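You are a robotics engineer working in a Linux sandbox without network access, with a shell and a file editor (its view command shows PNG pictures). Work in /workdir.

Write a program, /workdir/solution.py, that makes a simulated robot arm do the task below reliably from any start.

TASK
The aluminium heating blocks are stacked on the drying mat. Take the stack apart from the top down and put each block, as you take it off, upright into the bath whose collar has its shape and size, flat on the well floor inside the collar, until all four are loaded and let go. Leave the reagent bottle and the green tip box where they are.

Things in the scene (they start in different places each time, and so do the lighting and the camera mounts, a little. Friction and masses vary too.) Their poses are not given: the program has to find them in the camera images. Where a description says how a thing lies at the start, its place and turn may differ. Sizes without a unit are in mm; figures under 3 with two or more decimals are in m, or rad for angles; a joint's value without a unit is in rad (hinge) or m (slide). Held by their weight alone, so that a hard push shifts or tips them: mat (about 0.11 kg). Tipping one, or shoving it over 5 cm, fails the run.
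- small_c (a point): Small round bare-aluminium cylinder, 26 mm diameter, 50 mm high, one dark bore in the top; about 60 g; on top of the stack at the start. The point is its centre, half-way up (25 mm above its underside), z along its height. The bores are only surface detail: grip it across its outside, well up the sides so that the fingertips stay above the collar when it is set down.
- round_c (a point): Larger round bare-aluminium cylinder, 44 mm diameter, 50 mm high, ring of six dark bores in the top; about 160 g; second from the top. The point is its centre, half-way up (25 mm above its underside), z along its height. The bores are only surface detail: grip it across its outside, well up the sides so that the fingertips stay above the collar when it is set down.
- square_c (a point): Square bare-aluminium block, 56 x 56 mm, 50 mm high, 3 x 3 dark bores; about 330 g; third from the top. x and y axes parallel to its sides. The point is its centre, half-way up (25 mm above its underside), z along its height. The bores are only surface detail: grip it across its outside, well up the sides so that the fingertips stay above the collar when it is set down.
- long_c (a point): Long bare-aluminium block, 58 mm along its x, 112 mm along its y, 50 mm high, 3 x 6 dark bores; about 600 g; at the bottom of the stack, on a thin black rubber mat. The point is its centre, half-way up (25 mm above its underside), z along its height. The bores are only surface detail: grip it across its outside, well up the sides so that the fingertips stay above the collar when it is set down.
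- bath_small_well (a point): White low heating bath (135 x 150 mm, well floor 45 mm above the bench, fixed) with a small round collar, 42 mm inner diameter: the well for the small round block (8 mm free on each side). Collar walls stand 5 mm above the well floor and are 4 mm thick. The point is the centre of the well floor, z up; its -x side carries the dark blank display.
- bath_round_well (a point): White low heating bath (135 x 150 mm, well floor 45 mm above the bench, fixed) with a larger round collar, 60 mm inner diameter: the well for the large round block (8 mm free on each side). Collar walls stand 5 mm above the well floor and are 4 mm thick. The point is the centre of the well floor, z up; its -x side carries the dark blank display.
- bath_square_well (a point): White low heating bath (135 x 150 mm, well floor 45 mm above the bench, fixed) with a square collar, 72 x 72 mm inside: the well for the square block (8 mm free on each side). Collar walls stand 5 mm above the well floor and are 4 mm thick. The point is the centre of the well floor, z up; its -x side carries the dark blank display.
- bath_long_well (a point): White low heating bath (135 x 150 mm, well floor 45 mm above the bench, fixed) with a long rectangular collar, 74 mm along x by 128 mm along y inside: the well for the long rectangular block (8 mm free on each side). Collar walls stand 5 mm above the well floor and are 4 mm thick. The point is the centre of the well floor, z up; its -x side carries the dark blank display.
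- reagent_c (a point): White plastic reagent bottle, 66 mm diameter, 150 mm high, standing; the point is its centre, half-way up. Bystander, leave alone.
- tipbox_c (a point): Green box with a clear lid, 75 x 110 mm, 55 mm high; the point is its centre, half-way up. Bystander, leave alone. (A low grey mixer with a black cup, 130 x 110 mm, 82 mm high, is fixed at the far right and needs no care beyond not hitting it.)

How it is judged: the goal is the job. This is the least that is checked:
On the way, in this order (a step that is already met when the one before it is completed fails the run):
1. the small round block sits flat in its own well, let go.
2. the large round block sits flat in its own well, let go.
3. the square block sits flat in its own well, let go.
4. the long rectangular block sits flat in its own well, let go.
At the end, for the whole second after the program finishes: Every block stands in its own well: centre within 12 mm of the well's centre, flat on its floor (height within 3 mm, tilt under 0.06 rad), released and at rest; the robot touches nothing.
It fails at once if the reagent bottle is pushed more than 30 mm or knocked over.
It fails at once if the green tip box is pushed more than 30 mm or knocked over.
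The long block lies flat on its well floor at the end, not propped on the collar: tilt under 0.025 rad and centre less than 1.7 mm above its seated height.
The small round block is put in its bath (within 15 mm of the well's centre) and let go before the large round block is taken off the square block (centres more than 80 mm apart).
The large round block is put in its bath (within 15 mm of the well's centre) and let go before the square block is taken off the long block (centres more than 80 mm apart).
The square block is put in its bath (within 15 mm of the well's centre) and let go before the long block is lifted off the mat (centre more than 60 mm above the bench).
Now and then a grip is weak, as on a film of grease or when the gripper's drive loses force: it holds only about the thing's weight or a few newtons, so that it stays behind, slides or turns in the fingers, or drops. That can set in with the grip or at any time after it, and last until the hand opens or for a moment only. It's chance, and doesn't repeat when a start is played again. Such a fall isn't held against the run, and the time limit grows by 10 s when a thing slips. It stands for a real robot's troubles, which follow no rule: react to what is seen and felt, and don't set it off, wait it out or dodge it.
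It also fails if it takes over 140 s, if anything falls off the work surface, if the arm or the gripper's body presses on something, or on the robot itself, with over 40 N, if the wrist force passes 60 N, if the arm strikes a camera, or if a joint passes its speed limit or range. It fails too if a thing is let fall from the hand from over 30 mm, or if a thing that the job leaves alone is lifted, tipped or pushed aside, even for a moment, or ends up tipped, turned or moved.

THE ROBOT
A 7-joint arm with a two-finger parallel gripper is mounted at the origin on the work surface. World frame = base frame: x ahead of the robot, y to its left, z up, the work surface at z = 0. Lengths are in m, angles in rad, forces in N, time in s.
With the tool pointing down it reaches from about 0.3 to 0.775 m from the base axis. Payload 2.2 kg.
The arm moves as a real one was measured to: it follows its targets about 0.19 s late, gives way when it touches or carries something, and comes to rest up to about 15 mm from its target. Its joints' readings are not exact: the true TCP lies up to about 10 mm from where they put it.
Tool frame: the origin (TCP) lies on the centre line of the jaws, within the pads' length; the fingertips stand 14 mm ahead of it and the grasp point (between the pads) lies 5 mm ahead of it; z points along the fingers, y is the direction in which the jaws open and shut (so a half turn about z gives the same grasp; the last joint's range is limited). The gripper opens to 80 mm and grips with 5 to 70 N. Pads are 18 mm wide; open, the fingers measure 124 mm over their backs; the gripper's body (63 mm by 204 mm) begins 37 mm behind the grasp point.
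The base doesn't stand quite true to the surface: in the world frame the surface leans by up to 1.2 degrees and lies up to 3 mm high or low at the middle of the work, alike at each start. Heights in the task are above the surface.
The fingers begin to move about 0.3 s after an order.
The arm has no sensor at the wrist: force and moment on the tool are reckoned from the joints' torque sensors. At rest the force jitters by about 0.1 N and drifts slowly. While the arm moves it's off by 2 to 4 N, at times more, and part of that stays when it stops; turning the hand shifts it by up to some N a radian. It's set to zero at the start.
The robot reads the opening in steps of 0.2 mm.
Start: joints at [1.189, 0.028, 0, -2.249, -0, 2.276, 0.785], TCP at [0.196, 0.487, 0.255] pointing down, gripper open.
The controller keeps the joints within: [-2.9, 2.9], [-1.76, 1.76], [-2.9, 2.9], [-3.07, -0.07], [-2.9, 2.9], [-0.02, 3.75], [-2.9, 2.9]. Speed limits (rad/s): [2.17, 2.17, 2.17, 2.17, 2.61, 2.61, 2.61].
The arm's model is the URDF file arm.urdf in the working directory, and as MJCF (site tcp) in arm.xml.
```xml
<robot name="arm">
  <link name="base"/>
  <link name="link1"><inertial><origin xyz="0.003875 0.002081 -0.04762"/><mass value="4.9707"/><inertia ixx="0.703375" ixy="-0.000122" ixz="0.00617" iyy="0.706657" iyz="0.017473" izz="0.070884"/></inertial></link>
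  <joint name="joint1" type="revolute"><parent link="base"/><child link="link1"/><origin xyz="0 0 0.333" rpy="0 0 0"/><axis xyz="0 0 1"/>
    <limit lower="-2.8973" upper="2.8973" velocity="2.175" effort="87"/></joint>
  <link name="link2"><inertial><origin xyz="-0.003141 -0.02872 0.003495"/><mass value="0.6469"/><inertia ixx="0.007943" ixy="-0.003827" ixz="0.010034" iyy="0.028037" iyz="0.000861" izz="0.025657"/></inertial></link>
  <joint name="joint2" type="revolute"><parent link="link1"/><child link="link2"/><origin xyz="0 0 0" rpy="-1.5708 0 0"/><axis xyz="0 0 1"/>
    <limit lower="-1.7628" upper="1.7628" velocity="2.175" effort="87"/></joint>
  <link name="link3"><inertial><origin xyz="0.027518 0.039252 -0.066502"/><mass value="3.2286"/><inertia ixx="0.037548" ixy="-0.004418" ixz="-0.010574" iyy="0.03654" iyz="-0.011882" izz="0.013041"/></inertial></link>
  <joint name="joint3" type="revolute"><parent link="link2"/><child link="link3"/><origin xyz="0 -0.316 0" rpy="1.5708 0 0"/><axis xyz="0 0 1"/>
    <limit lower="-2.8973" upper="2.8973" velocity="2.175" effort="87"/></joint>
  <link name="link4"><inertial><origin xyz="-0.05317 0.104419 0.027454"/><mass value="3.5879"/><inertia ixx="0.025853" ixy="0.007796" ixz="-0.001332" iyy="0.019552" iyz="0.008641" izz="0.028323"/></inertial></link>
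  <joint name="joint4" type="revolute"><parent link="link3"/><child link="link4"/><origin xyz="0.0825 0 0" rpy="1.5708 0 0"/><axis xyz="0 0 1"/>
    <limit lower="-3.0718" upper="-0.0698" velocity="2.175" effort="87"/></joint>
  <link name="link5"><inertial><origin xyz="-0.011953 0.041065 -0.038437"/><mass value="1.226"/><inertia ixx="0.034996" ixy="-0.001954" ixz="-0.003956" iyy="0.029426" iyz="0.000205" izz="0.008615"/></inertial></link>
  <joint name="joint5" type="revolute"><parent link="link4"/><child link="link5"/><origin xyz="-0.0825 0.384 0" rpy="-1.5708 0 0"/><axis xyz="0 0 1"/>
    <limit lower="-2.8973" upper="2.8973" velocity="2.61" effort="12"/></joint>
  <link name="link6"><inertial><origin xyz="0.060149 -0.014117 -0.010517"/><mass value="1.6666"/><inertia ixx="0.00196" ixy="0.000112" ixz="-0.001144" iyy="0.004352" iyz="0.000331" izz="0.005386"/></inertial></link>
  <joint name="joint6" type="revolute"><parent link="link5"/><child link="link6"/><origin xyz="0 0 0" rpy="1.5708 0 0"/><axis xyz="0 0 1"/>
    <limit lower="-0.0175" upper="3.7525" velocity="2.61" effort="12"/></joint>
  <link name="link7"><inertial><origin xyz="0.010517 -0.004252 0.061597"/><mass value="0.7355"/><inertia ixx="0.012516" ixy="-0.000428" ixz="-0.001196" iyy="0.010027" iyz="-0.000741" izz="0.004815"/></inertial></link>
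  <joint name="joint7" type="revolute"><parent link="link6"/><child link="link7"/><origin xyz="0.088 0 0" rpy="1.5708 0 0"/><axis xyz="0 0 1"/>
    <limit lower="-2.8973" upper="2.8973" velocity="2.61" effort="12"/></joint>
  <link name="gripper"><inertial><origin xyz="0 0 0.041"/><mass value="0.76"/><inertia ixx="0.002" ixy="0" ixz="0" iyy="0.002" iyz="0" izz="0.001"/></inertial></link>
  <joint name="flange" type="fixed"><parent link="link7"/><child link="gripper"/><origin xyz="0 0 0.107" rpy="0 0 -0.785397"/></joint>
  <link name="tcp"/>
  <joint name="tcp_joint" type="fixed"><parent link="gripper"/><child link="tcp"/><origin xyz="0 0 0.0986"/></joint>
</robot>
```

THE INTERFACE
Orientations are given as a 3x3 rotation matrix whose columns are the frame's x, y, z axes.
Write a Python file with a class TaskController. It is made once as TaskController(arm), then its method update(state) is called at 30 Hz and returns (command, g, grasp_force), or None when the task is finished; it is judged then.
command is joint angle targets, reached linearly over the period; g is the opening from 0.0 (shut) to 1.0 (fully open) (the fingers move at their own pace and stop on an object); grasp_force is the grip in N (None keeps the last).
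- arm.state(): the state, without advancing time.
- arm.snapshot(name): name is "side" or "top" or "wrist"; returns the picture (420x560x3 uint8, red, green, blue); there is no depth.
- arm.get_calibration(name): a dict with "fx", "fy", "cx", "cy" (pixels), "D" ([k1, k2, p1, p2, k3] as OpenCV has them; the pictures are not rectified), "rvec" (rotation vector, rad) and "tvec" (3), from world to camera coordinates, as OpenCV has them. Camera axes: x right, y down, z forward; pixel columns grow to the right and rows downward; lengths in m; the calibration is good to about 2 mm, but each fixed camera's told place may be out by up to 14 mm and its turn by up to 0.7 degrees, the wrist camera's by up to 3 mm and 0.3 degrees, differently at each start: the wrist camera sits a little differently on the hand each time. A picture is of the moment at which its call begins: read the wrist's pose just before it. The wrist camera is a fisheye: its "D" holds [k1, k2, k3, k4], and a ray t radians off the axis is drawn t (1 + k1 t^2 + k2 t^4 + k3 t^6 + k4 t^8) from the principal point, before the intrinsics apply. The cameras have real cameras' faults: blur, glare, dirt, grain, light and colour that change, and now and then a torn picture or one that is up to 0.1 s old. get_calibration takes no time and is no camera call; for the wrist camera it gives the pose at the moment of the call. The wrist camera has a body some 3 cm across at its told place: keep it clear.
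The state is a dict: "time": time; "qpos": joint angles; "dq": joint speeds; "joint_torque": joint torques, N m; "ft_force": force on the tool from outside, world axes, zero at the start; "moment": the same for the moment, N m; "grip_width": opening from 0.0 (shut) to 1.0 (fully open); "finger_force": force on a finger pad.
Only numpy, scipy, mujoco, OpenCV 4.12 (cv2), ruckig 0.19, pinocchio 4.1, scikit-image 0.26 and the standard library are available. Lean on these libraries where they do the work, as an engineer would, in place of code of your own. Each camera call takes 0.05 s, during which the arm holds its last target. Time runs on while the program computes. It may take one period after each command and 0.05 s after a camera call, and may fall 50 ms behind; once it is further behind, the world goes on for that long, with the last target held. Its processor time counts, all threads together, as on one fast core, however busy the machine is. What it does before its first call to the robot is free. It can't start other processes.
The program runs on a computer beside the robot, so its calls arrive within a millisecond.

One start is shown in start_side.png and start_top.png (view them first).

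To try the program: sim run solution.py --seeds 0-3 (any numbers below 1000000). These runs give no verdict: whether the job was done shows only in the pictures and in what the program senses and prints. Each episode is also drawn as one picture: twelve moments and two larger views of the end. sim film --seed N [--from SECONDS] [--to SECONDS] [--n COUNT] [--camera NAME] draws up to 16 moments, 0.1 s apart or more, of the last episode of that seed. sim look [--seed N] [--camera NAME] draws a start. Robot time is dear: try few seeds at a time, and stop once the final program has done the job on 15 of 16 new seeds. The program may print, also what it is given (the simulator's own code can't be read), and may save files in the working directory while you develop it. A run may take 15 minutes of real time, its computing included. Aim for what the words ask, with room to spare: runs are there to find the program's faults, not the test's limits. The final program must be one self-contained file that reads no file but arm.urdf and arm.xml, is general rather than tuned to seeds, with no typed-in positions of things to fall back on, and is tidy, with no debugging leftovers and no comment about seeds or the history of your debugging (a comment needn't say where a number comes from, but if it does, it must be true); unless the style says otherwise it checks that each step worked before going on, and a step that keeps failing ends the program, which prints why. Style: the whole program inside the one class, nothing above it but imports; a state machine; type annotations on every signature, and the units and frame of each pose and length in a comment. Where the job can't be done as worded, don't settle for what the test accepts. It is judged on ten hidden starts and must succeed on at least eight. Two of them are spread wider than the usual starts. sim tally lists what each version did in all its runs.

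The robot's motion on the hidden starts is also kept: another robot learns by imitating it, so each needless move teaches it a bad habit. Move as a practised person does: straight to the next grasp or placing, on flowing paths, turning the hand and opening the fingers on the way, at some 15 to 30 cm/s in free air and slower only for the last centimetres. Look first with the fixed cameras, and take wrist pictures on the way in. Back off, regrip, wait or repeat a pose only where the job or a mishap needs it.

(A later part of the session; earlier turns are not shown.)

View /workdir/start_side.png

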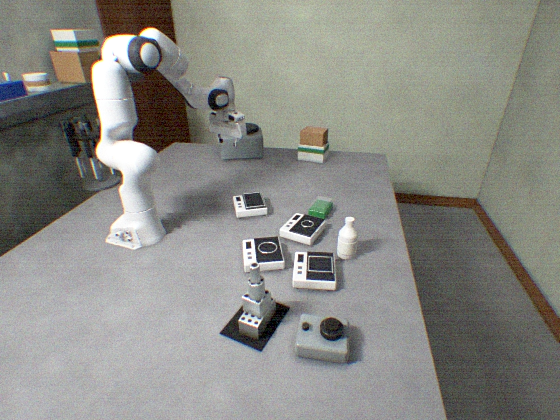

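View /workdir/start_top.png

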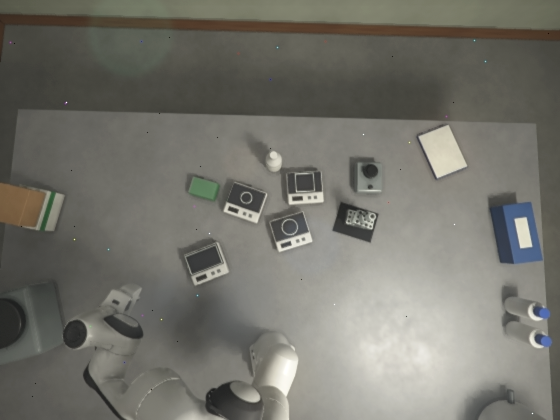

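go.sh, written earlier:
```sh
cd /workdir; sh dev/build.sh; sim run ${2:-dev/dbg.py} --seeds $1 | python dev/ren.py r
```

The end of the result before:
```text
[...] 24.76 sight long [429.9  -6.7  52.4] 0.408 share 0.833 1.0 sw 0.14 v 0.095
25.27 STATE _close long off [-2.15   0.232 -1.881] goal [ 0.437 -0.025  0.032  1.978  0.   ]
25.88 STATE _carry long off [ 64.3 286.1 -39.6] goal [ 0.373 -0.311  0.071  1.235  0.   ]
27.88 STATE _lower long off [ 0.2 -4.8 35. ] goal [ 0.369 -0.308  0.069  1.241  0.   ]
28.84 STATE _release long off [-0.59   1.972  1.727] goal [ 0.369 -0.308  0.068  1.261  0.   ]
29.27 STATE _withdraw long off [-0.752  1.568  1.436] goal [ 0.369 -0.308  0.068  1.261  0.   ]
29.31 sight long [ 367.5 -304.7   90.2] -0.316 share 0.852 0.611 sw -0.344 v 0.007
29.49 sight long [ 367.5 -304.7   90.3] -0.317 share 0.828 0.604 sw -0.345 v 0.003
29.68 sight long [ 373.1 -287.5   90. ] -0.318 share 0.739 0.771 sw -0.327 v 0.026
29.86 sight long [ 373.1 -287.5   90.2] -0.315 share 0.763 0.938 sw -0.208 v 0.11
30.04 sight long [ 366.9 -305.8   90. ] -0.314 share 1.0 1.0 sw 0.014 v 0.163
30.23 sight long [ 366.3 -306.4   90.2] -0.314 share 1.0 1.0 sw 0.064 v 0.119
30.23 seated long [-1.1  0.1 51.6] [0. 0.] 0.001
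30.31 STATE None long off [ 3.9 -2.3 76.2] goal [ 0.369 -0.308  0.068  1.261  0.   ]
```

```bash
cd /workdir; cat > dev/ed.py <<'E'
def sub(f,*pairs):
    f='/workdir/dev/'+f+'.py';s=open(f).read()
    for a,b in zip(pairs[::2],pairs[1::2]):
        assert s.count(a)==1,(f,a,s.count(a));s=s.replace(a,b)
    open(f,'w').write(s)
def meth(f,name,new):
    import re
    f='/workdir/dev/'+f+'.py';s=open(f).read();a=s.index('    def '+name+'(');m=re.search(r'\n    (def |@|# ---)',s[a:]);b=a+m.start()+1 if m else len(s)
    open(f,'w').write(s[:a]+(new.strip('\n')+'\n\n' if new else '')+s[b:])
E
PYTHONPATH=dev python - <<'E'
from ed import *
sub('p_vision','(0.0045, 12, self._circle((0, 0, 0), 0.014','(0.0047, 12, self._circle((0, 0, 0), 0.015','(0.006, 12, [(0.0173 * i, 0.0173 * j)','(0.00625, 12, [(0.0193 * i, 0.0193 * j)','0.019 * i, 0.0185 *','0.0195 * i, 0.019 *',
 '(0, finger, -0.02), (0.012, 0.014, 0.031)','(0, finger, -0.02), (0.010, 0.013, 0.030)','(0, -finger, -0.02), (0.012, 0.014, 0.031)','(0, -finger, -0.02), (0.010, 0.013, 0.030)')
sub('p_track',"""        return self._visible(view, self._apply(self.poses[name], self.models[name][:, :3])).mean() > 0.25""",
"""        in_sight = self._visible(view, self._apply(self.poses[name], self.models[name][:, :3])).mean()
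        return in_sight > (0.85 if name in self.BLOCKS else 0.25)""","(0.8, 0.85) if is_block","(0.86, 0.85) if is_block",
"""        above = self.poses["mat"][:3, 3] + (0, 0, self.HEIGHT * (len(self.BLOCKS) + 1))
        for block in self.BLOCKS:
            if block not in self.sightings:
                self.poses[block] = self._pose(above - (0, 0, self.HEIGHT), self._yaw(self.poses["mat"]))
            elif block not in self.todo or self.failures[block]:
                break
            above = self.poses[block][:3, 3]
""","""        for level, block in enumerate(reversed(self.BLOCKS), 1):
            if block not in self.sightings:
                self.poses[block] = self.poses["mat"] @ self._pose((0, 0, level * self.HEIGHT))
""")
sub('p_states',"""        self._plan_route(self.HOVER + 0.009 + self.poses[self.block][2, 3] - self.goal[2], 0.0)
""","""        inside = 0.009 + self.poses[self.block][2, 3] - self.goal[2]  # m of finger below the block's top
        self._plan_route(inside + 0.05, 0.0)
        self.route.append((self.goal + (inside + 0.014) * self.UP, self.SINK))
""","(height < 0.008 and self._off_goal() < 0.0025)","(height < 0.010 and self._off_goal() < 0.003)",
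"(self.goal + 0.008 * self.UP, self.SINK)","(self.goal + 0.012 * self.UP, self.SINK)")
E
sh dev/go.sh 5-10; for s in 5 6 7 8 9 10; do python dev/off.py n r$s | grep '_release'; done
```

```text
seed 5: ran (31.01 s, 0.41 s of it while the program computed)
  peaks (forces smoothed over 0.04 s; joint_speed as a share of its limit): {'wrist_N': 6.08, 'joint_speed': 0.39}
  printed:
    28.3 s, long block: it slipped out of the fingers.
    8.8 seated small [-0.445 -0.426 47.357] [0. 0.] -0.68
    15.2 seated round [-0.182 -1.275 48.657] [0. 0.] -0.406
    23.3 seated square [ 0.209  1.331 50.799] [0. 0.] -0.002
seed 6: ran (35.83 s, 0.37 s of it while the program computed)
  peaks (forces smoothed over 0.04 s; joint_speed as a share of its limit): {'wrist_N': 6.82, 'joint_speed': 0.34}
  printed:
    Stopped: the wrist camera cannot make out the well of the long block.
    7.6 seated small [-0.266  0.081 50.848] [0. 0.] -0.013
    15.6 seated round [-0.283  0.685 48.234] [0. 0.] 0.163
    24.7 seated square [-0.927  1.143 50.398] [0. 0.] 0.006
seed 7: ran (37.68 s, 0.39 s of it while the program computed)
  peaks (forces smoothed over 0.04 s; joint_speed as a share of its limit): {'wrist_N': 7.84, 'joint_speed': 0.54}
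  printed:
    All four blocks are in their baths.
    10.6 seated small [-1.968 -3.252 45.845] [0. 0.] 0.439
    17.8 seated round [-1.067 -1.055 46.783] [0. 0.] -0.655
    26.4 seated square [-1.276 -1.422 48.277] [0. 0.] -0.004
    36.3 seated long [ 0.627 -4.724 47.749] [0. 0.] -0.01
seed 8: ran (37.54 s, 0.39 s of it while the program computed)
  peaks (forces smoothed over 0.04 s; joint_speed as a share of its limit): {'wrist_N': 10.1, 'joint_speed': 0.41}
  printed:
    All four blocks are in their baths.
    10.7 seated small [-0.565 -3.3   47.822] [0. 0.] 0.599
    18.3 seated round [-1.342 -1.079 48.929] [0. 0.] -0.102
    36.2 seated long [-0.904 -1.477 48.975] [0. 0.] 0.002
seed 9: ran (30.31 s, 0.36 s of it while the program computed)
  peaks (forces smoothed over 0.04 s; joint_speed as a share of its limit): {'wrist_N': 7.54, 'joint_speed': 0.54}
  printed:
    All four blocks are in their baths.
    8.6 seated small [-1.46  -1.213 47.72 ] [0. 0.] 0.104
    14.8 seated round [ 0.378 -2.285 47.282] [0. 0.] 0.296
    22.0 seated square [ 0.46   0.624 50.465] [0. 0.] -0.001
    28.9 seated long [-0.372 -3.065 48.596] [0. 0.] -0.004
seed 10: ran (36.63 s, 0.41 s of it while the program computed)
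  peaks (forces smoothed over 0.04 s; joint_speed as a share of its limit): {'wrist_N': 7.74, 'joint_speed': 0.36}
  printed:
    All four blocks are in their baths.
    10.6 seated small [-2.605 -3.239 47.049] [0. 0.] 0.02
    19.3 seated round [-0.195 -2.611 46.945] [0. 0.] 0.054
    27.4 seated square [-0.946 -0.952 49.022] [0. 0.] 0.004
    35.2 seated long [ 0.146 -3.311 50.144] [0. 0.] 0.003
seed 5 drawn, picture: /workdir/pics/film_34_5.png
seed 6 drawn, picture: /workdir/pics/film_34_6.png
seed 7 drawn, picture: /workdir/pics/film_34_7.png
seed 8 drawn, picture: /workdir/pics/film_34_8.png
seed 9 drawn, picture: /workdir/pics/film_34_9.png
seed 10 drawn, picture: /workdir/pics/film_34_10.png
6 run
7.41 STATE _release small off [-0.245  0.899 -0.057] goal [ 0.683 -0.021  0.075  0.927  0.   ]
13.62 STATE _release round off [-1.476 -0.936 -0.593] goal [0.402 0.316 0.071 0.927 0.   ]
21.84 STATE _release square off [-0.06   2.124  1.64 ] goal [ 0.478 -0.437  0.07   1.211  0.   ]
6.47 STATE _release small off [-0.874  0.424  1.15 ] goal [0.641 0.128 0.076 1.189 0.   ]
14.15 STATE _release round off [-1.066  1.031  0.281] goal [ 0.665 -0.092  0.076  1.189  0.   ]
23.28 STATE _release square off [-0.772  2.406  0.885] goal [ 0.383 -0.389  0.073  1.453  0.   ]
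9.21 STATE _release small off [-1.423 -1.161  1.169] goal [0.499 0.041 0.072 1.189 0.   ]
16.38 STATE _release round off [-1.804 -0.162  0.224] goal [ 0.56  -0.162  0.071  1.189  0.   ]
25.01 STATE _release square off [-1.373 -1.173  0.845] goal [0.639 0.251 0.08  1.837 0.   ]
34.91 STATE _release long off [-2.3 -4.8  1.7] goal [0.401 0.389 0.077 1.373 0.   ]
9.29 STATE _release small off [-1.77  -0.349  2.496] goal [0.699 0.082 0.071 1.713 0.   ]
16.88 STATE _release round off [-2.285 -0.232  1.063] goal [ 0.673 -0.174  0.073  1.713  0.   ]
25.94 STATE _release square off [-0.652 -1.243  1.423] goal [0.526 0.462 0.081 1.48  0.   ]
34.77 STATE _release long off [-1.524 -0.492  0.65 ] goal [0.483 0.007 0.073 1.826 0.   ]
7.14 STATE _release small off [-1.224  0.863  1.607] goal [ 0.665 -0.179  0.073  1.189  0.   ]
13.43 STATE _release round off [-1.176 -1.269  1.086] goal [0.545 0.231 0.074 1.189 0.   ]
20.56 STATE _release square off [-0.541  1.667  1.423] goal [ 0.434 -0.264  0.071  1.924  0.   ]
27.54 STATE _release long off [-1.049 -3.856  0.757] goal [0.369 0.39  0.076 1.818 0.   ]
9.14 STATE _release small off [-0.973 -1.587  1.96 ] goal [0.465 0.118 0.068 1.189 0.   ]
17.89 STATE _release round off [-0.253 -1.999  1.057] goal [0.387 0.396 0.072 1.189 0.   ]
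25.94 STATE _release square off [-1.502 -0.552  1.714] goal [ 0.603 -0.048  0.072  1.866  0.   ]
33.86 STATE _release long off [-0.807 -2.02   2.876] goal [0.637 0.243 0.075 1.312 0.   ]
```

```bash
cd /workdir; python dev/off.py npi r5 26 31; cp pics/w.png pics/w2.png; python dev/off.py ni r6 28.5 31.6;  python dev/off.py n r7 33 36.5; python dev/off.py n r8 26 29; python dev/off.py n r7 4.5 10.7 | grep -v mat
```

View /workdir/pics/w2.png

View /workdir/pics/p.png

View /workdir/pics/w.png

```text
26.07 sight long [619.5 252.5  57.3] 0.016 share 1.0 1.0 sw -0.043 v 0.095
26.26 sight long [619.3 253.   57.8] 0.018 share 1.0 1.0 sw -0.059 v 0.083
26.44 sight long [618.7 272.3  58.3] 0.016 share 0.812 1.0 sw -0.158 v 0.081
26.99 STATE _close long off [-2.465 -1.464 -2.207] goal [0.619 0.253 0.037 1.587 0.   ]
27.59 STATE _carry long off [125.7 266.2 -36.3] goal [ 0.493 -0.014  0.073  1.413  0.   ]
27.62 load [  1.5  -0.6 -22.1] [-0.008 -0.023] 1.568 share 0.759 0.604 was [  0.3   0.4 -20.7]
27.94 load [  1.5   0.1 -21.9] [-0.009  0.002] 1.574 share 0.747 0.604 was [  1.5  -0.6 -22.1]
28.26 load [  8.3  -3.1 -21.3] [-0.002 -0.   ] 1.581 share 0.125 0.667 was [  1.5   0.1 -21.9]
28.34 STATE _dead long off [128.4 256.3   0.3] goal [ 0.493 -0.015  0.072  1.417  0.   ]
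29.61 STATE None long off [130.3 256.    3. ] goal [ 0.493 -0.015  0.072  1.417  0.   ]
28.75 STATE _carry long off [-65.7 351.3 -41.2] goal [ 0.442 -0.09   0.075  1.493  0.   ]
28.78 load [  1.5  -0.2 -23.4] [-0.007 -0.021] 1.569 share 0.874 0.604 was [  0.5   0.9 -21.8]
29.10 load [  1.6  -0.2 -23.5] [-0.011 -0.022] 1.568 share 0.84 0.562 was [  1.5  -0.2 -23.4]
29.42 load [  1.7  -0.2 -23.5] [-0.011 -0.021] 1.57 share 0.852 0.562 was [  1.6  -0.2 -23.5]
29.73 load [  1.6  -0.2 -23.6] [-0.013 -0.022] 1.571 share 0.864 0.562 was [  1.7  -0.2 -23.5]
30.05 load [  1.7  -0.2 -23.6] [-0.011 -0.019] 1.572 share 0.877 0.562 was [  1.6  -0.2 -23.6]
30.23 load [  1.7  -0.2 -23.6] [-0.012 -0.018] 1.574 share 0.864 0.562 was [  1.7  -0.2 -23.6]
30.42 load [  1.7  -0.2 -23.7] [-0.008 -0.015] 1.574 share 0.852 0.562 was [  1.7  -0.2 -23.6]
30.60 load [  1.7  -0.2 -23.6] [-0.012 -0.016] 1.575 share 0.84 0.562 was [  1.7  -0.2 -23.7]
30.78 load [  1.7  -0.2 -23.6] [-0.01  -0.017] 1.574 share 0.84 0.562 was [  1.7  -0.2 -23.6]
30.97 load [  1.7  -0.2 -23.6] [-0.011 -0.018] 1.575 share 0.84 0.562 was [  1.7  -0.2 -23.6]
30.97 sight bath_long [443.1 -88.1  45. ] -0.081 share 0.917 0.282 sw 0.244 v 0.019
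31.15 load [  1.7  -0.2 -23.6] [-0.012 -0.02 ] 1.573 share 0.84 0.562 was [  1.7  -0.2 -23.6]
31.15 sight bath_long [443.2 -88.1  45. ] -0.08 share 0.894 0.276 sw 0.263 v 0.021
31.33 load [  1.8  -0.2 -23.6] [-0.011 -0.019] 1.574 share 0.84 0.562 was [  1.7  -0.2 -23.6]
31.33 sight bath_long [443.2 -88.1  45. ] -0.082 share 0.915 0.276 sw 0.214 v 0.004
31.52 load [  1.7  -0.2 -23.6] [-0.011 -0.018] 1.573 share 0.84 0.562 was [  1.8  -0.2 -23.6]
31.52 sight bath_long [443.3 -88.2  45. ] -0.08 share 0.854 0.282 sw 0.253 v 0.007
33.01 load [ -0.1  -1.7 -22.8] [ 0.011 -0.01 ] 1.568 share 0.877 0.562 was [ -0.   -1.7 -22.7]
33.33 load [ -0.   -1.7 -22.8] [ 0.012 -0.01 ] 1.568 share 0.877 0.562 was [ -0.1  -1.7 -22.8]
33.64 load [ -0.1  -1.7 -22.8] [ 0.012 -0.011] 1.566 share 0.877 0.562 was [ -0.   -1.7 -22.8]
33.64 sight bath_long [402.5 386.2  47.9] -0.196 share 0.562 0.376 sw 0.077 v 0.291
33.86 load [ -0.1  -1.6 -22.7] [ 0.011 -0.011] 1.566 share 0.877 0.562 was [ -0.1  -1.7 -22.8]
33.86 sight bath_long [397.2 388.1  46.9] -0.198 share 0.8 0.735 sw 0.406 v 0.277
34.04 load [ -0.1  -1.6 -22.7] [ 0.012 -0.013] 1.564 share 0.877 0.562 was [ -0.1  -1.6 -22.7]
34.04 sight bath_long [398.4 389.   48.7] -0.191 share 0.691 0.8 sw 0.18 v 0.259
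34.04 STATE _lower long off [ -3.7 -89.5  40.2] goal [0.401 0.39  0.077 1.366 0.   ]
34.23 load [ -0.2  -1.6 -22.7] [ 0.012 -0.013] 1.564 share 0.889 0.562 was [ -0.1  -1.6 -22.7]
34.23 sight bath_long [399.3 388.8  49.2] -0.192 share 0.785 0.547 sw 0.233 v 0.213
34.41 load [ -0.1  -1.6 -22.8] [ 0.012 -0.011] 1.565 share 0.877 0.562 was [ -0.2  -1.6 -22.7]
34.41 sight bath_long [399.5 388.2  49.6] -0.2 share 0.907 0.318 sw 0.313 v 0.13
34.59 load [ -0.1  -1.6 -22.7] [ 0.011 -0.011] 1.565 share 0.864 0.562 was [ -0.1  -1.6 -22.8]
34.59 sight bath_long [399.5 387.9  48.8] -0.202 share 0.889 0.265 sw 0.299 v 0.081
34.91 STATE _release long off [-2.3 -4.8  1.7] goal [0.401 0.389 0.077 1.373 0.   ]
35.34 STATE _withdraw long off [-0.928 -2.095  0.59 ] goal [0.401 0.389 0.077 1.373 0.   ]
36.11 sight long [398.9 385.   97.7] -0.201 share 0.986 1.0 sw -0.095 v 0.165
36.29 sight long [399.3 384.2  97. ] -0.202 share 1.0 1.0 sw -0.082 v 0.117
36.29 seated long [ 0.6 -4.7 47.7] [0. 0.] -0.01
36.38 STATE None long off [ 3.   2.3 76.5] goal [0.401 0.389 0.077 1.373 0.   ]
26.38 grip long 0.02 0.0 0.0 0.484 2.127 [ 0.377 -0.317  0.033  1.592  0.   ]
26.38 STATE _approach long off [149.1 777.4  49.2] goal [ 0.377 -0.317  0.033  1.592  0.   ]
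27.04 sight square [523.7 459.3 102.4] -0.104 share 0.787 1.0 sw 0.288 v 0.156
27.36 sight square [523.7 459.4 101.7] -0.105 share 0.852 1.0 sw 0.145 v 0.268
27.68 sight square [521.9 459.4 100.5] -0.097 share 0.904 0.87 sw 0.484 v 0.313
28.31 sight bath_long [484.1   8.   45.1] 0.24 share 0.701 0.512 sw 0.406 v 0.303
28.62 sight bath_long [483.1   7.3  45.5] 0.246 share 0.671 0.982 sw 0.524 v 0.298
28.94 sight bath_long [481.5   6.4  45. ] 0.25 share 0.828 0.994 sw 0.412 v 0.292
4.62 sight small [ 408.6 -416.5  200.3] 0.49 share 1.0 1.0 sw -0.041 v 0.093
4.81 sight small [ 408.9 -415.9  201.2] 0.49 share 1.0 1.0 sw -0.037 v 0.073
4.99 sight small [ 409.2 -415.2  201.9] 0.49 share 1.0 1.0 sw -0.033 v 0.069
5.21 STATE _close small off [-0.7 -0.   9.8] goal [ 0.409 -0.416  0.181  1.189  0.   ]
5.88 STATE _carry small off [ -89.  -456.6  101.8] goal [0.498 0.041 0.076 1.189 0.   ]
5.91 load [  1.1  -1.8 -24.4] [ 0.017 -0.005] 0.697 share 0.867 0.938 was [ -1.   -0.  -22.4]
6.22 load [  1.5  -1.9 -24.7] [ 0.018 -0.006] 0.697 share 0.875 1.0 was [  1.1  -1.8 -24.4]
6.54 load [  1.4  -1.9 -24.6] [ 0.015 -0.008] 0.697 share 0.875 1.0 was [  1.5  -1.9 -24.7]
6.86 load [  1.2  -1.8 -24.4] [ 0.011 -0.011] 0.697 share 0.875 1.0 was [  1.4  -1.9 -24.6]
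7.17 load [  1.5  -1.9 -24.6] [ 0.018 -0.008] 0.697 share 0.867 0.938 was [  1.2  -1.8 -24.4]
7.49 load [  1.1  -1.8 -24.4] [ 0.019 -0.007] 0.697 share 0.846 0.812 was [  1.5  -1.9 -24.6]
7.49 sight bath_small [492.5  40.8  43. ] 0.065 share 0.765 0.759 sw 0.076 v 0.29
7.78 load [  1.1  -1.8 -24.4] [ 0.017 -0.006] 0.697 share 0.906 1.0 was [  1.1  -1.8 -24.4]
7.78 sight bath_small [495.1  41.9  44.5] 0.072 share 0.812 1.0 sw 0.225 v 0.282
7.96 load [  0.9  -1.8 -24.3] [ 0.02  -0.004] 0.698 share 0.885 0.812 was [  1.1  -1.8 -24.4]
7.96 sight bath_small [496.3  42.4  45.1] 0.072 share 0.786 1.0 sw 0.229 v 0.266
8.14 load [  0.9  -1.8 -24.4] [ 0.027 -0.003] 0.698 share 0.929 0.875 was [  0.9  -1.8 -24.3]
8.14 sight bath_small [497.3  42.4  45.9] 0.068 share 0.862 0.973 sw 0.183 v 0.22
8.14 STATE _lower small off [-12.5 -41.3  45.8] goal [0.498 0.04  0.071 1.189 0.   ]
8.32 load [  0.8  -1.8 -24.3] [ 0.029 -0.004] 0.698 share 0.929 0.875 was [  0.9  -1.8 -24.4]
8.32 sight bath_small [497.9  41.9  46.1] 0.057 share 0.906 0.759 sw 0.244 v 0.127
8.51 load [  0.9  -1.8 -24.3] [ 0.028 -0.005] 0.698 share 0.931 0.906 was [  0.8  -1.8 -24.3]
8.51 sight bath_small [498.   42.   46.3] 0.054 share 0.857 0.625 sw 0.179 v 0.036
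8.69 load [  0.6  -1.8 -24.1] [ 0.029 -0.006] 0.698 share 0.931 0.906 was [  0.9  -1.8 -24.3]
8.69 sight bath_small [497.9  42.2  46.1] 0.053 share 0.971 0.616 sw 0.22 v 0.06
9.21 STATE _release small off [-1.423 -1.161  1.169] goal [0.499 0.041 0.072 1.189 0.   ]
9.64 grip round 0.02 0.0 0.0 2.595 5.2 [ 0.407 -0.408  0.135  1.189  0.   ]
9.64 STATE _approach round off [ 91.  448.7 -62.5] goal [ 0.407 -0.408  0.135  1.189  0.   ]
10.31 sight small [496.   38.8  94.3] 0.493 share 1.0 1.0 sw 0.082 v 0.155
10.62 sight small [494.8  38.   90.4] 0.493 share 1.0 1.0 sw 0.076 v 0.287
10.62 seated small [-2.  -3.3 45.8] [0. 0.] 0.439
10.62 sight bath_round [ 536.6 -145.9   51.4] -0.113 share 0.456 0.523 sw -0.177 v 0.287
```

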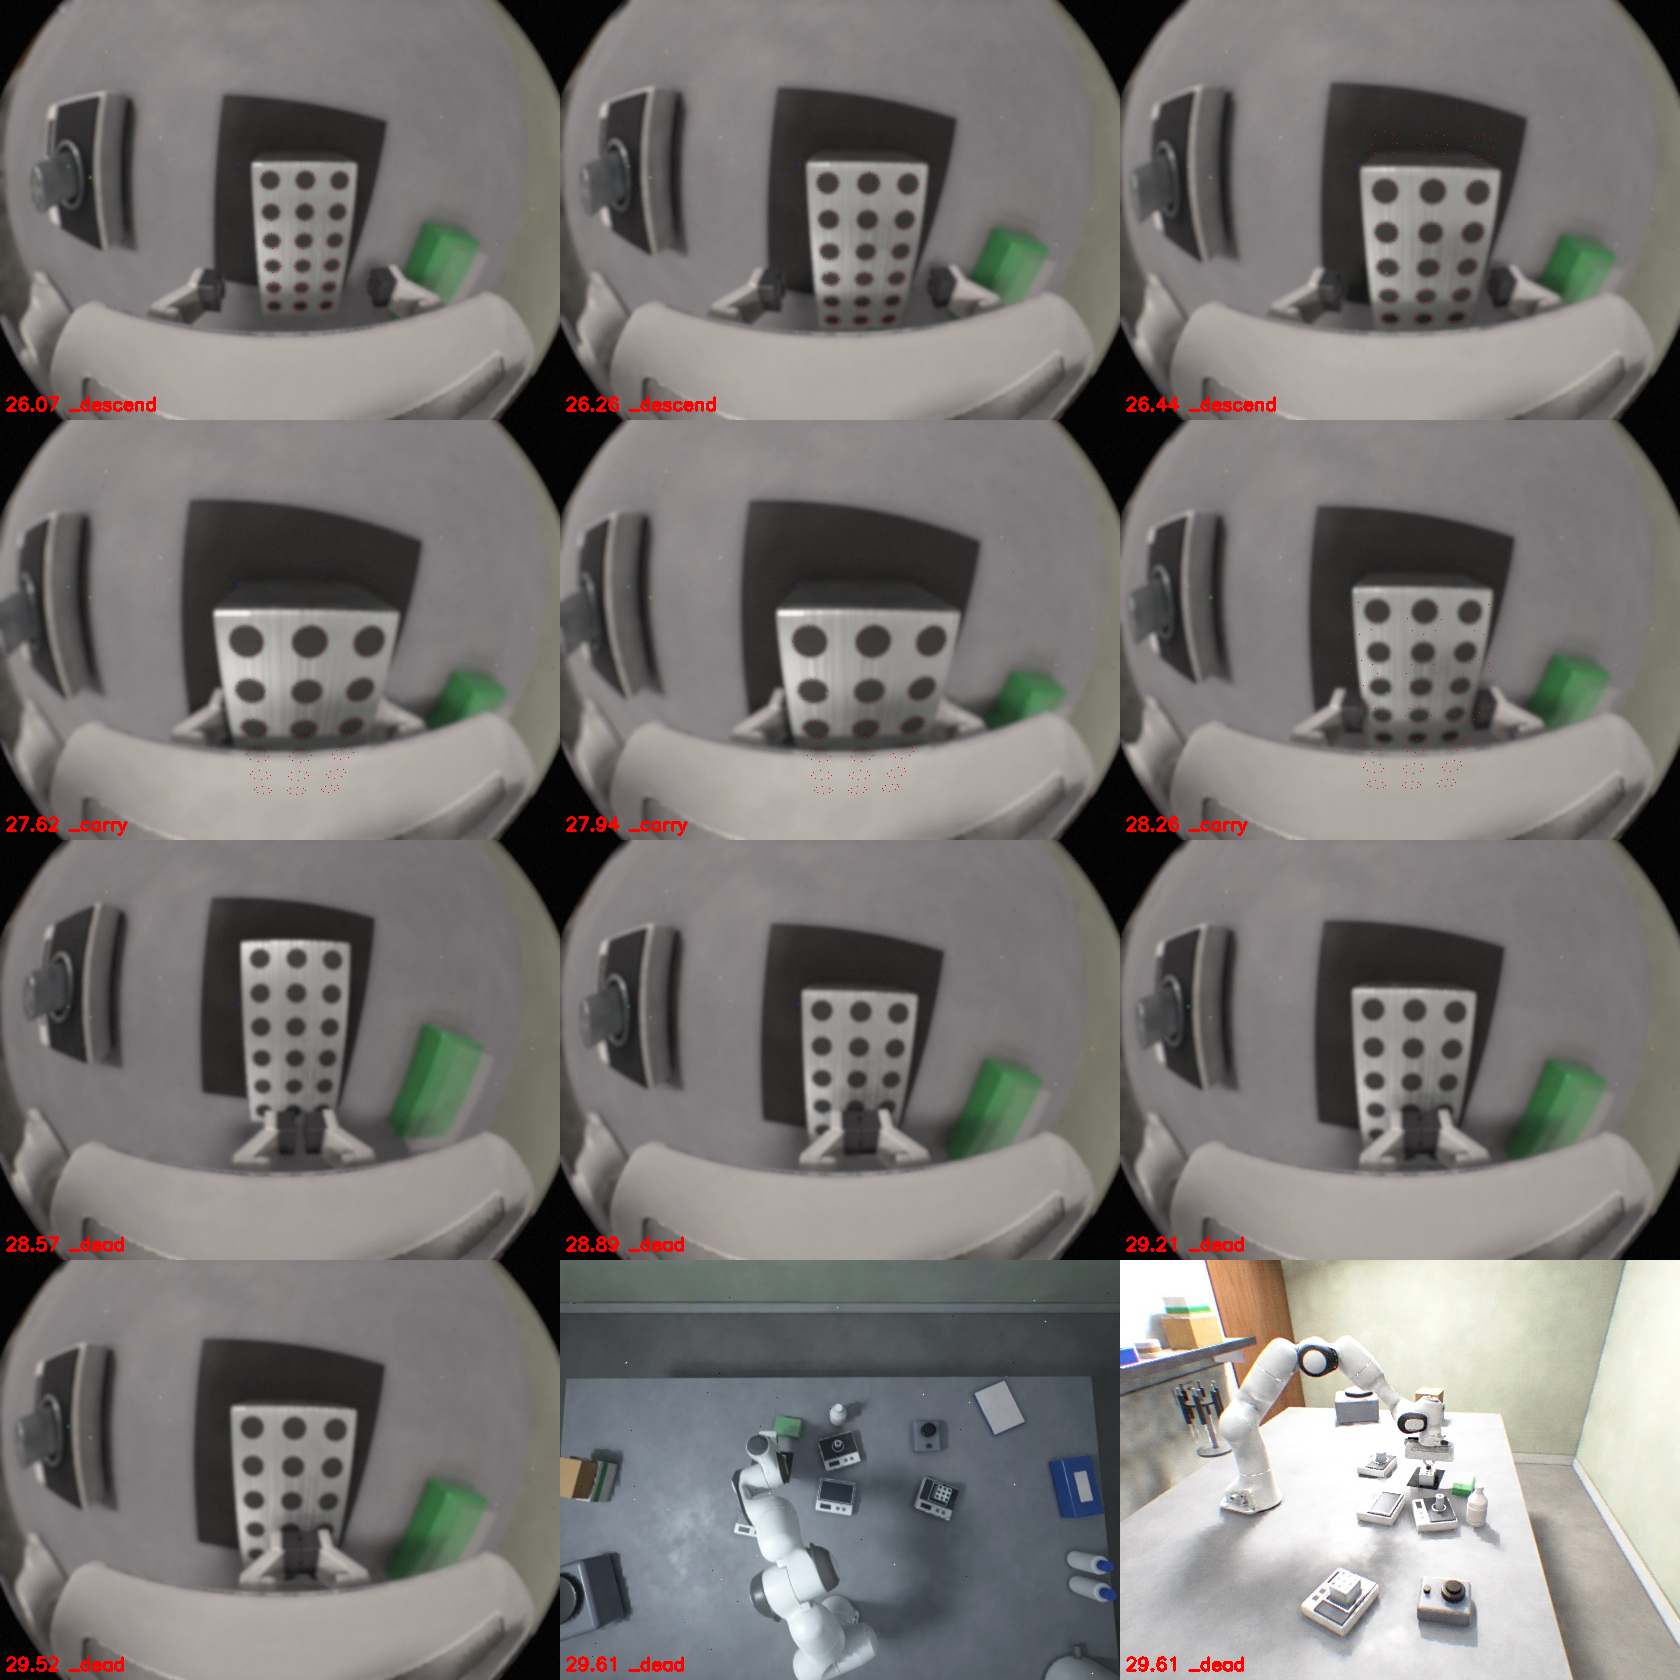

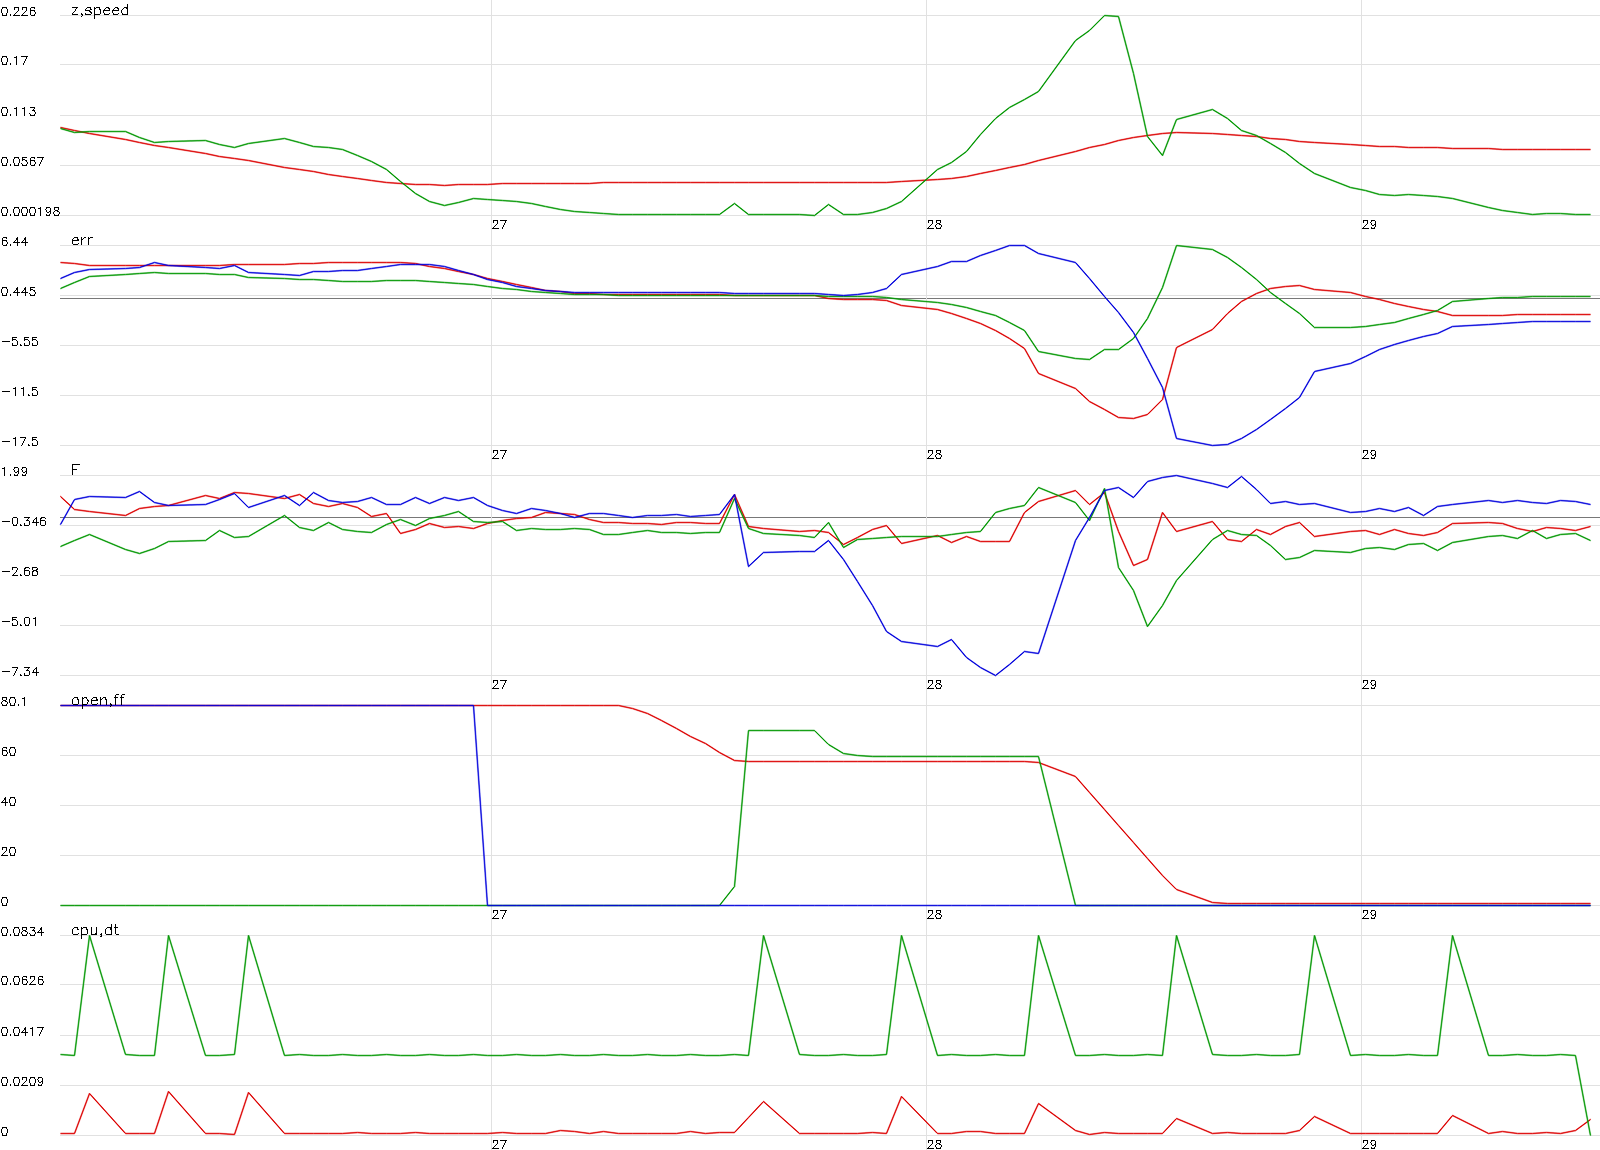

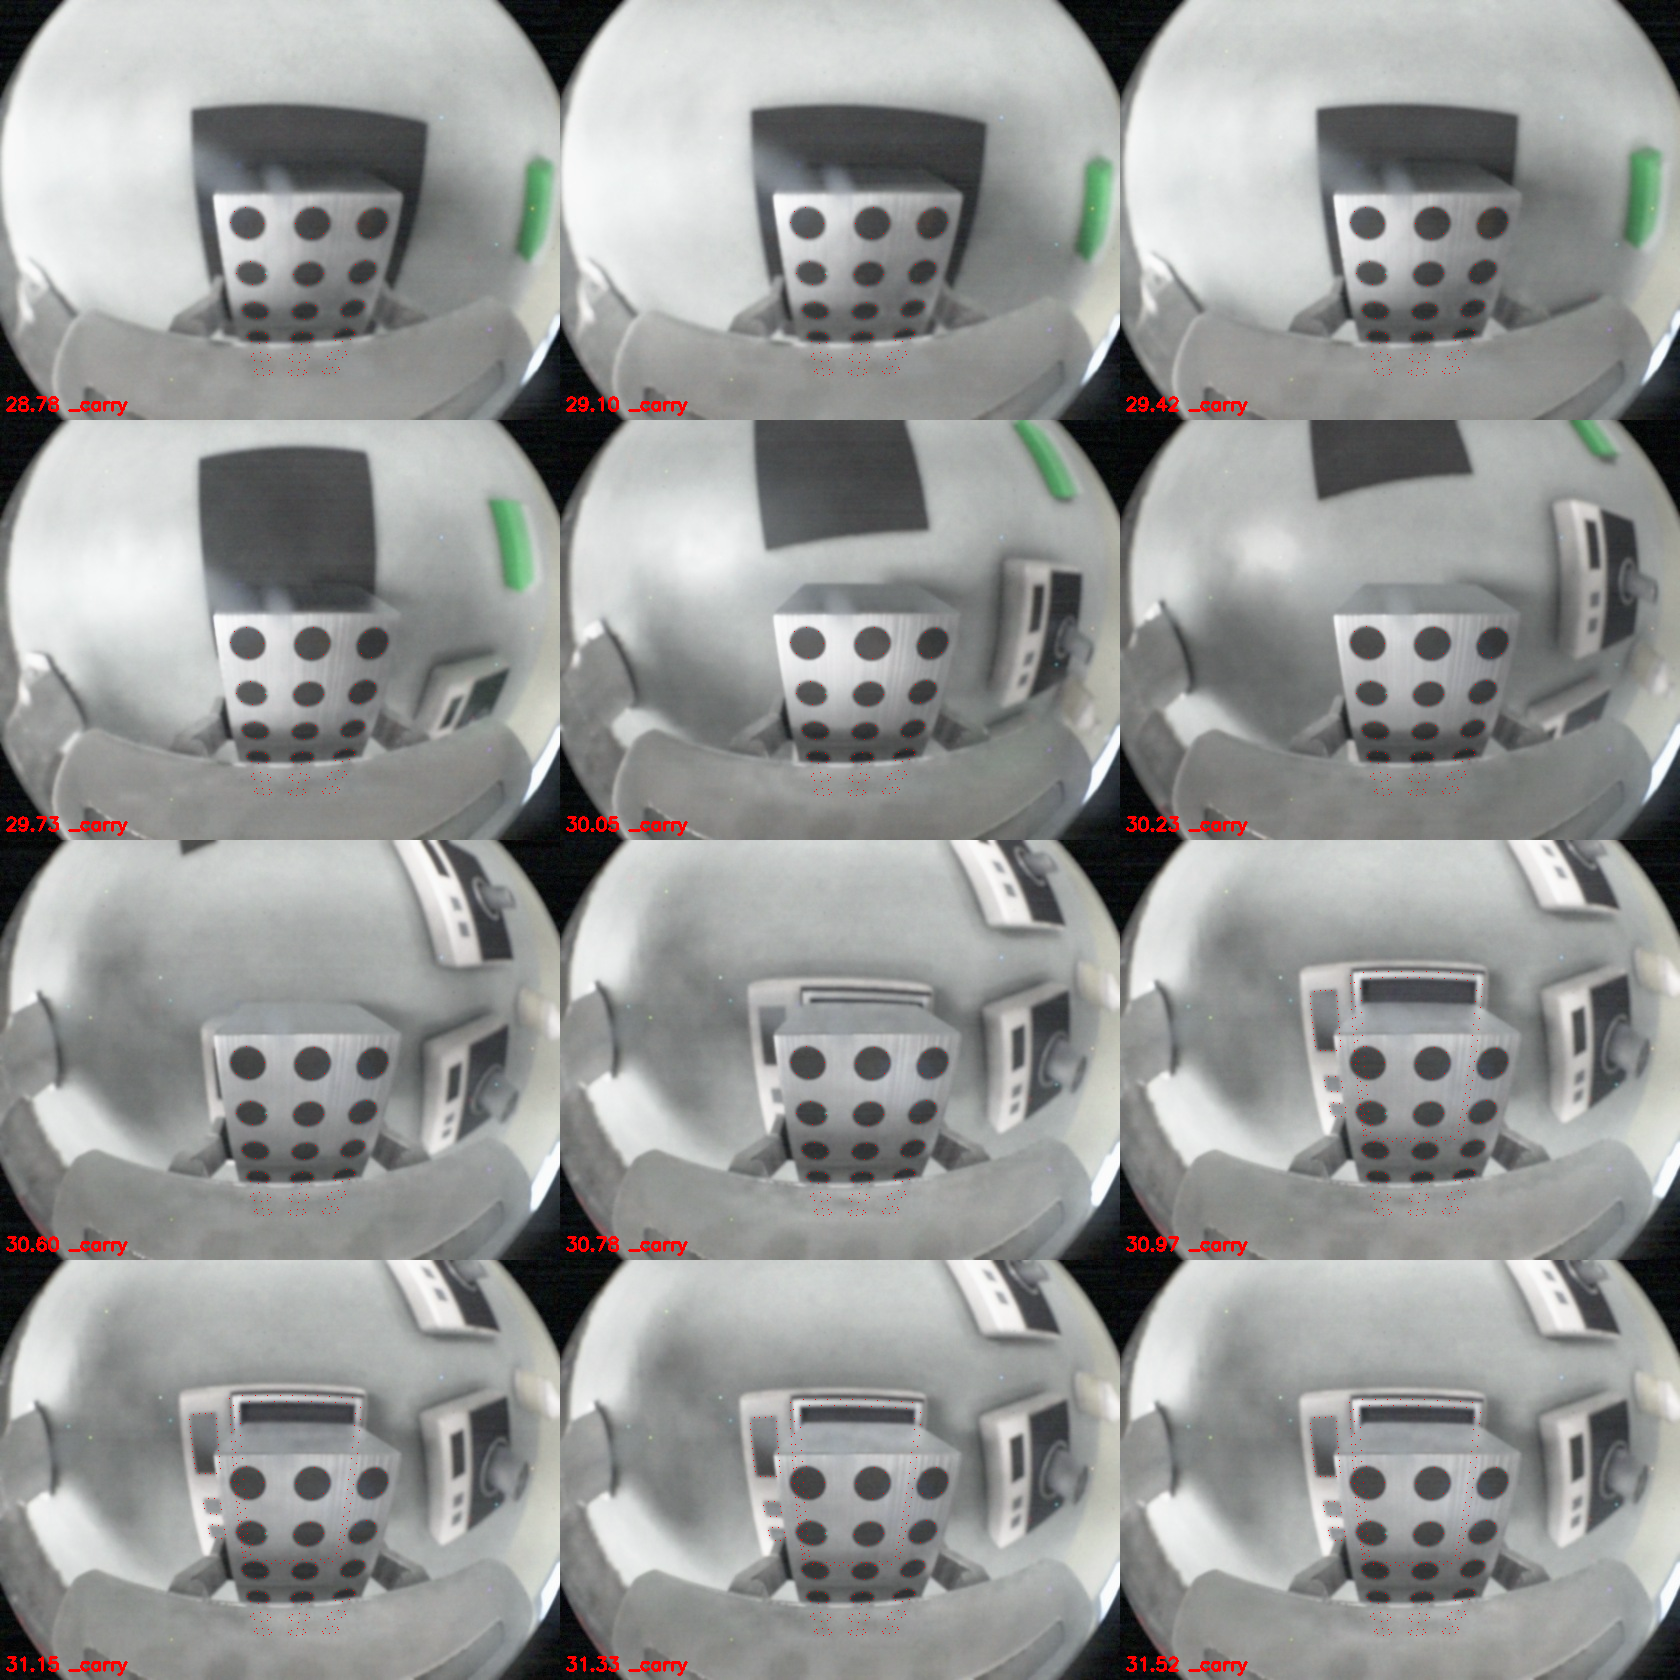

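```bash
cd /workdir; cat > /tmp/fit.py <<'E'
import sys;sys.path.insert(0,'dev')
from armsim import *
from scipy.optimize import least_squares
np.set_printoptions(precision=3,suppress=True,linewidth=150)
S=[]
for n in (5,7,8,10):
    L=pickle.load(open(f'data/r{n}.pkl','rb'))['log'];seg=[]
    for l in L:
        if l['state'] in('_approach','_descend'):seg.append(l)
        elif seg:S.append(seg);seg=[]
def r(x,S=S[::2]):
    o=[]
    for L in S:
        s=Sim(x,L[0]['st']['qpos']);last=L[0]['cmd'][0]
        for a,b in zip(L[1:],L[2:]):
            dt=b['st']['time']-a['st']['time']
            if dt>.04:s.step(last,dt-1/30)
            last=a['cmd'][0];o.append(s.step(last)-b['st']['qpos'])
    return np.ravel(o)*1e3
x=np.load('data/armx.npy');print(r(x).reshape(-1,7).std(0))
R=least_squares(r,x,diff_step=.02,max_nfev=10);print(R.x,R.fun.reshape(-1,7).std(0),r(R.x,S[1::2]).reshape(-1,7).std(0));np.save('data/armx.npy',R.x)
E
OMP_NUM_THREADS=1 python /tmp/fit.py
PYTHONPATH=dev python - <<'E'
from ed import *
meth('p_motion','_servo','''
    def _servo(self) -> np.ndarray:
        """Joint targets (rad) that make the compliant arm follow the route despite inertia, friction and load."""
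        time, jacobian = self.now["time"], self.jacobian
        elapsed = float(np.clip(time + self.PERIOD - self.wanted[-1][0], self.PERIOD, 0.1))
        mass = np.zeros((7, 7))
        mujoco.mj_forward(self.model, self.data)
        for unit, row in zip(np.eye(7), mass):
            mujoco.mj_mulM(self.model, self.data, row, unit)
        before = self.wanted[-1][1:]
        self.aim = self._advance(elapsed)
        speed = (self._solve(self._hand_pose(self.aim), before) - before) / (elapsed + G[0])
        speed /= max(1.0, np.abs(speed).max() / self.JOINT_SPEED)
        acceleration = (speed - self.speed) / (elapsed + G[1])
        self.speed += acceleration * elapsed
        self.wanted.extend([np.r_[time, before], np.r_[time + self.PERIOD, before + speed * elapsed]])

        error = self._blend(self.wanted, time - np.linspace(0, G[2], 9), np.ones(9)) - self.now["qpos"]
        if self.yielding:
            error -= np.linalg.pinv(jacobian)[:, 2] * (jacobian[2] @ error)
        calm = np.exp(-speed @ speed / 0.15 ** 2)  # the error is summed up only while the arm is slow
        self.trim = np.clip(self.trim + elapsed * (1.5 * calm * error - (1 - calm) * self.trim), -0.04, 0.04)
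        self.drive += (np.tanh(speed / G[3] + error / 0.005) - self.drive) * min(1.0, elapsed / 0.07)
        self.lift += float(np.clip(self.load - self.lift, -25 * elapsed, 25 * elapsed))
        stiffness = np.diag(self.JOINT_STIFFNESS) + jacobian.T * self.HAND_STIFFNESS @ jacobian
        damping = np.diag(self.JOINT_DAMPING) + jacobian.T * self.HAND_DAMPING @ jacobian
        torque = G[4] * mass @ acceleration + damping @ speed + self.FRICTION * self.drive + jacobian[2] * self.lift
        self.err = jacobian @ error  #DBG
        targets = self.wanted[-1][1:] + self.trim + G[5] * error + np.linalg.solve(stiffness, torque)
        return np.clip(targets, self.model.jnt_range[:, 0] + 0.04, self.model.jnt_range[:, 1] - 0.04)
''')
s=open('/tmp/m.py').read()
s=s.replace("FRICTION=","JOINT_DAMPING=np.array([4,6,5,5,3,2,1.]);HAND_DAMPING=np.array([37,37,37,2,2,2.]);FRICTION=").replace("c.GAINS=G;","globals()['G']=G;c.speed=np.zeros(7);").replace("return np.sqrt((np.array(E)**2).mean(0)).ravel()","return np.r_[np.sqrt((np.array(E)**2).mean(0))[:,:2].ravel(),np.abs(L[:,1:4]).max()]")
s=s[:s.index('for G in')]+'''for G in [(.04,.04,.16,.025,1,0),(.04,.04,.16,.025,0,0),(.04,.02,.16,.025,1,0),(.04,.02,.16,.025,1,.4),(.04,.02,.14,.025,1,.4),(.04,.02,.18,.025,1,.4),(.04,.02,.16,.05,1,.4),(.04,.02,.16,.025,.7,.4)]:
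    print(G,*[run(G,f) for f in(.7,1,1.4)])
'''
open('/tmp/m.py','w').write(s)
E
OMP_NUM_THREADS=1 python /tmp/m.py
```

```text
[3.409 6.839 2.215 4.311 3.631 6.407 1.883]
[2.084 2.02  0.635 2.049 0.825 1.849 2.114 1.254 1.301 1.005 1.558 1.586 0.692 2.92 ] [3.042 4.109 1.905 3.376 1.402 2.708 1.836] [2.151 4.055 1.341 4.412 1.394 3.325 1.649]
(0.04, 0.04, 0.16, 0.025, 1, 0) [2.13 1.12 0.87 0.52 0.41 0.45 9.59] [2.33 0.89 1.08 0.95 0.55 0.76 7.95] [3.71 2.29 1.86 2.45 1.   1.54 9.85]
(0.04, 0.04, 0.16, 0.025, 0, 0) [ 1.81  0.67  0.67  0.95  1.01  1.48 14.65] [ 1.64  1.04  0.74  1.34  0.88  0.94 13.33] [ 2.12  3.21  1.21  0.83  0.96  0.41 15.01]
(0.04, 0.02, 0.16, 0.025, 1, 0) [1.39 0.8  0.91 0.25 0.42 0.27 8.9 ] [1.85 0.84 1.14 1.2  0.53 0.91 7.15] [3.37 2.38 1.93 2.7  1.09 1.42 9.1 ]
(0.04, 0.02, 0.16, 0.025, 1, 0.4) [1.09 0.59 1.   0.49 0.77 0.37 9.7 ] [1.22 0.83 1.18 1.09 0.77 0.87 8.01] [1.93 2.08 1.59 2.2  1.21 1.35 8.24]
(0.04, 0.02, 0.14, 0.025, 1, 0.4) [1.1  0.59 1.   0.31 0.74 0.27 7.84] [1.11 1.36 1.22 0.9  0.75 0.79 8.57] [ 1.9   2.66  1.63  1.93  1.21  1.29 10.18]
(0.04, 0.02, 0.18, 0.025, 1, 0.4) [ 1.13  1.06  0.98  0.69  0.69  0.5  11.59] [1.35 0.48 1.14 1.3  0.8  0.85 9.75] [1.9  1.45 1.56 2.44 1.21 1.26 7.87]
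(0.04, 0.02, 0.16, 0.05, 1, 0.4) [1.37 0.6  1.51 0.9  1.11 0.65 9.95] [1.34 0.83 1.3  1.19 1.   0.79 8.2 ] [1.86 2.08 1.7  2.23 1.28 1.29 8.12]
(0.04, 0.02, 0.16, 0.025, 0.7, 0.4) [1.34 0.76 1.1  0.33 0.66 0.44 8.56] [1.34 0.82 1.31 0.41 0.63 0.39 8.42] [2.28 2.14 1.76 1.28 1.12 0.99 9.89]
```

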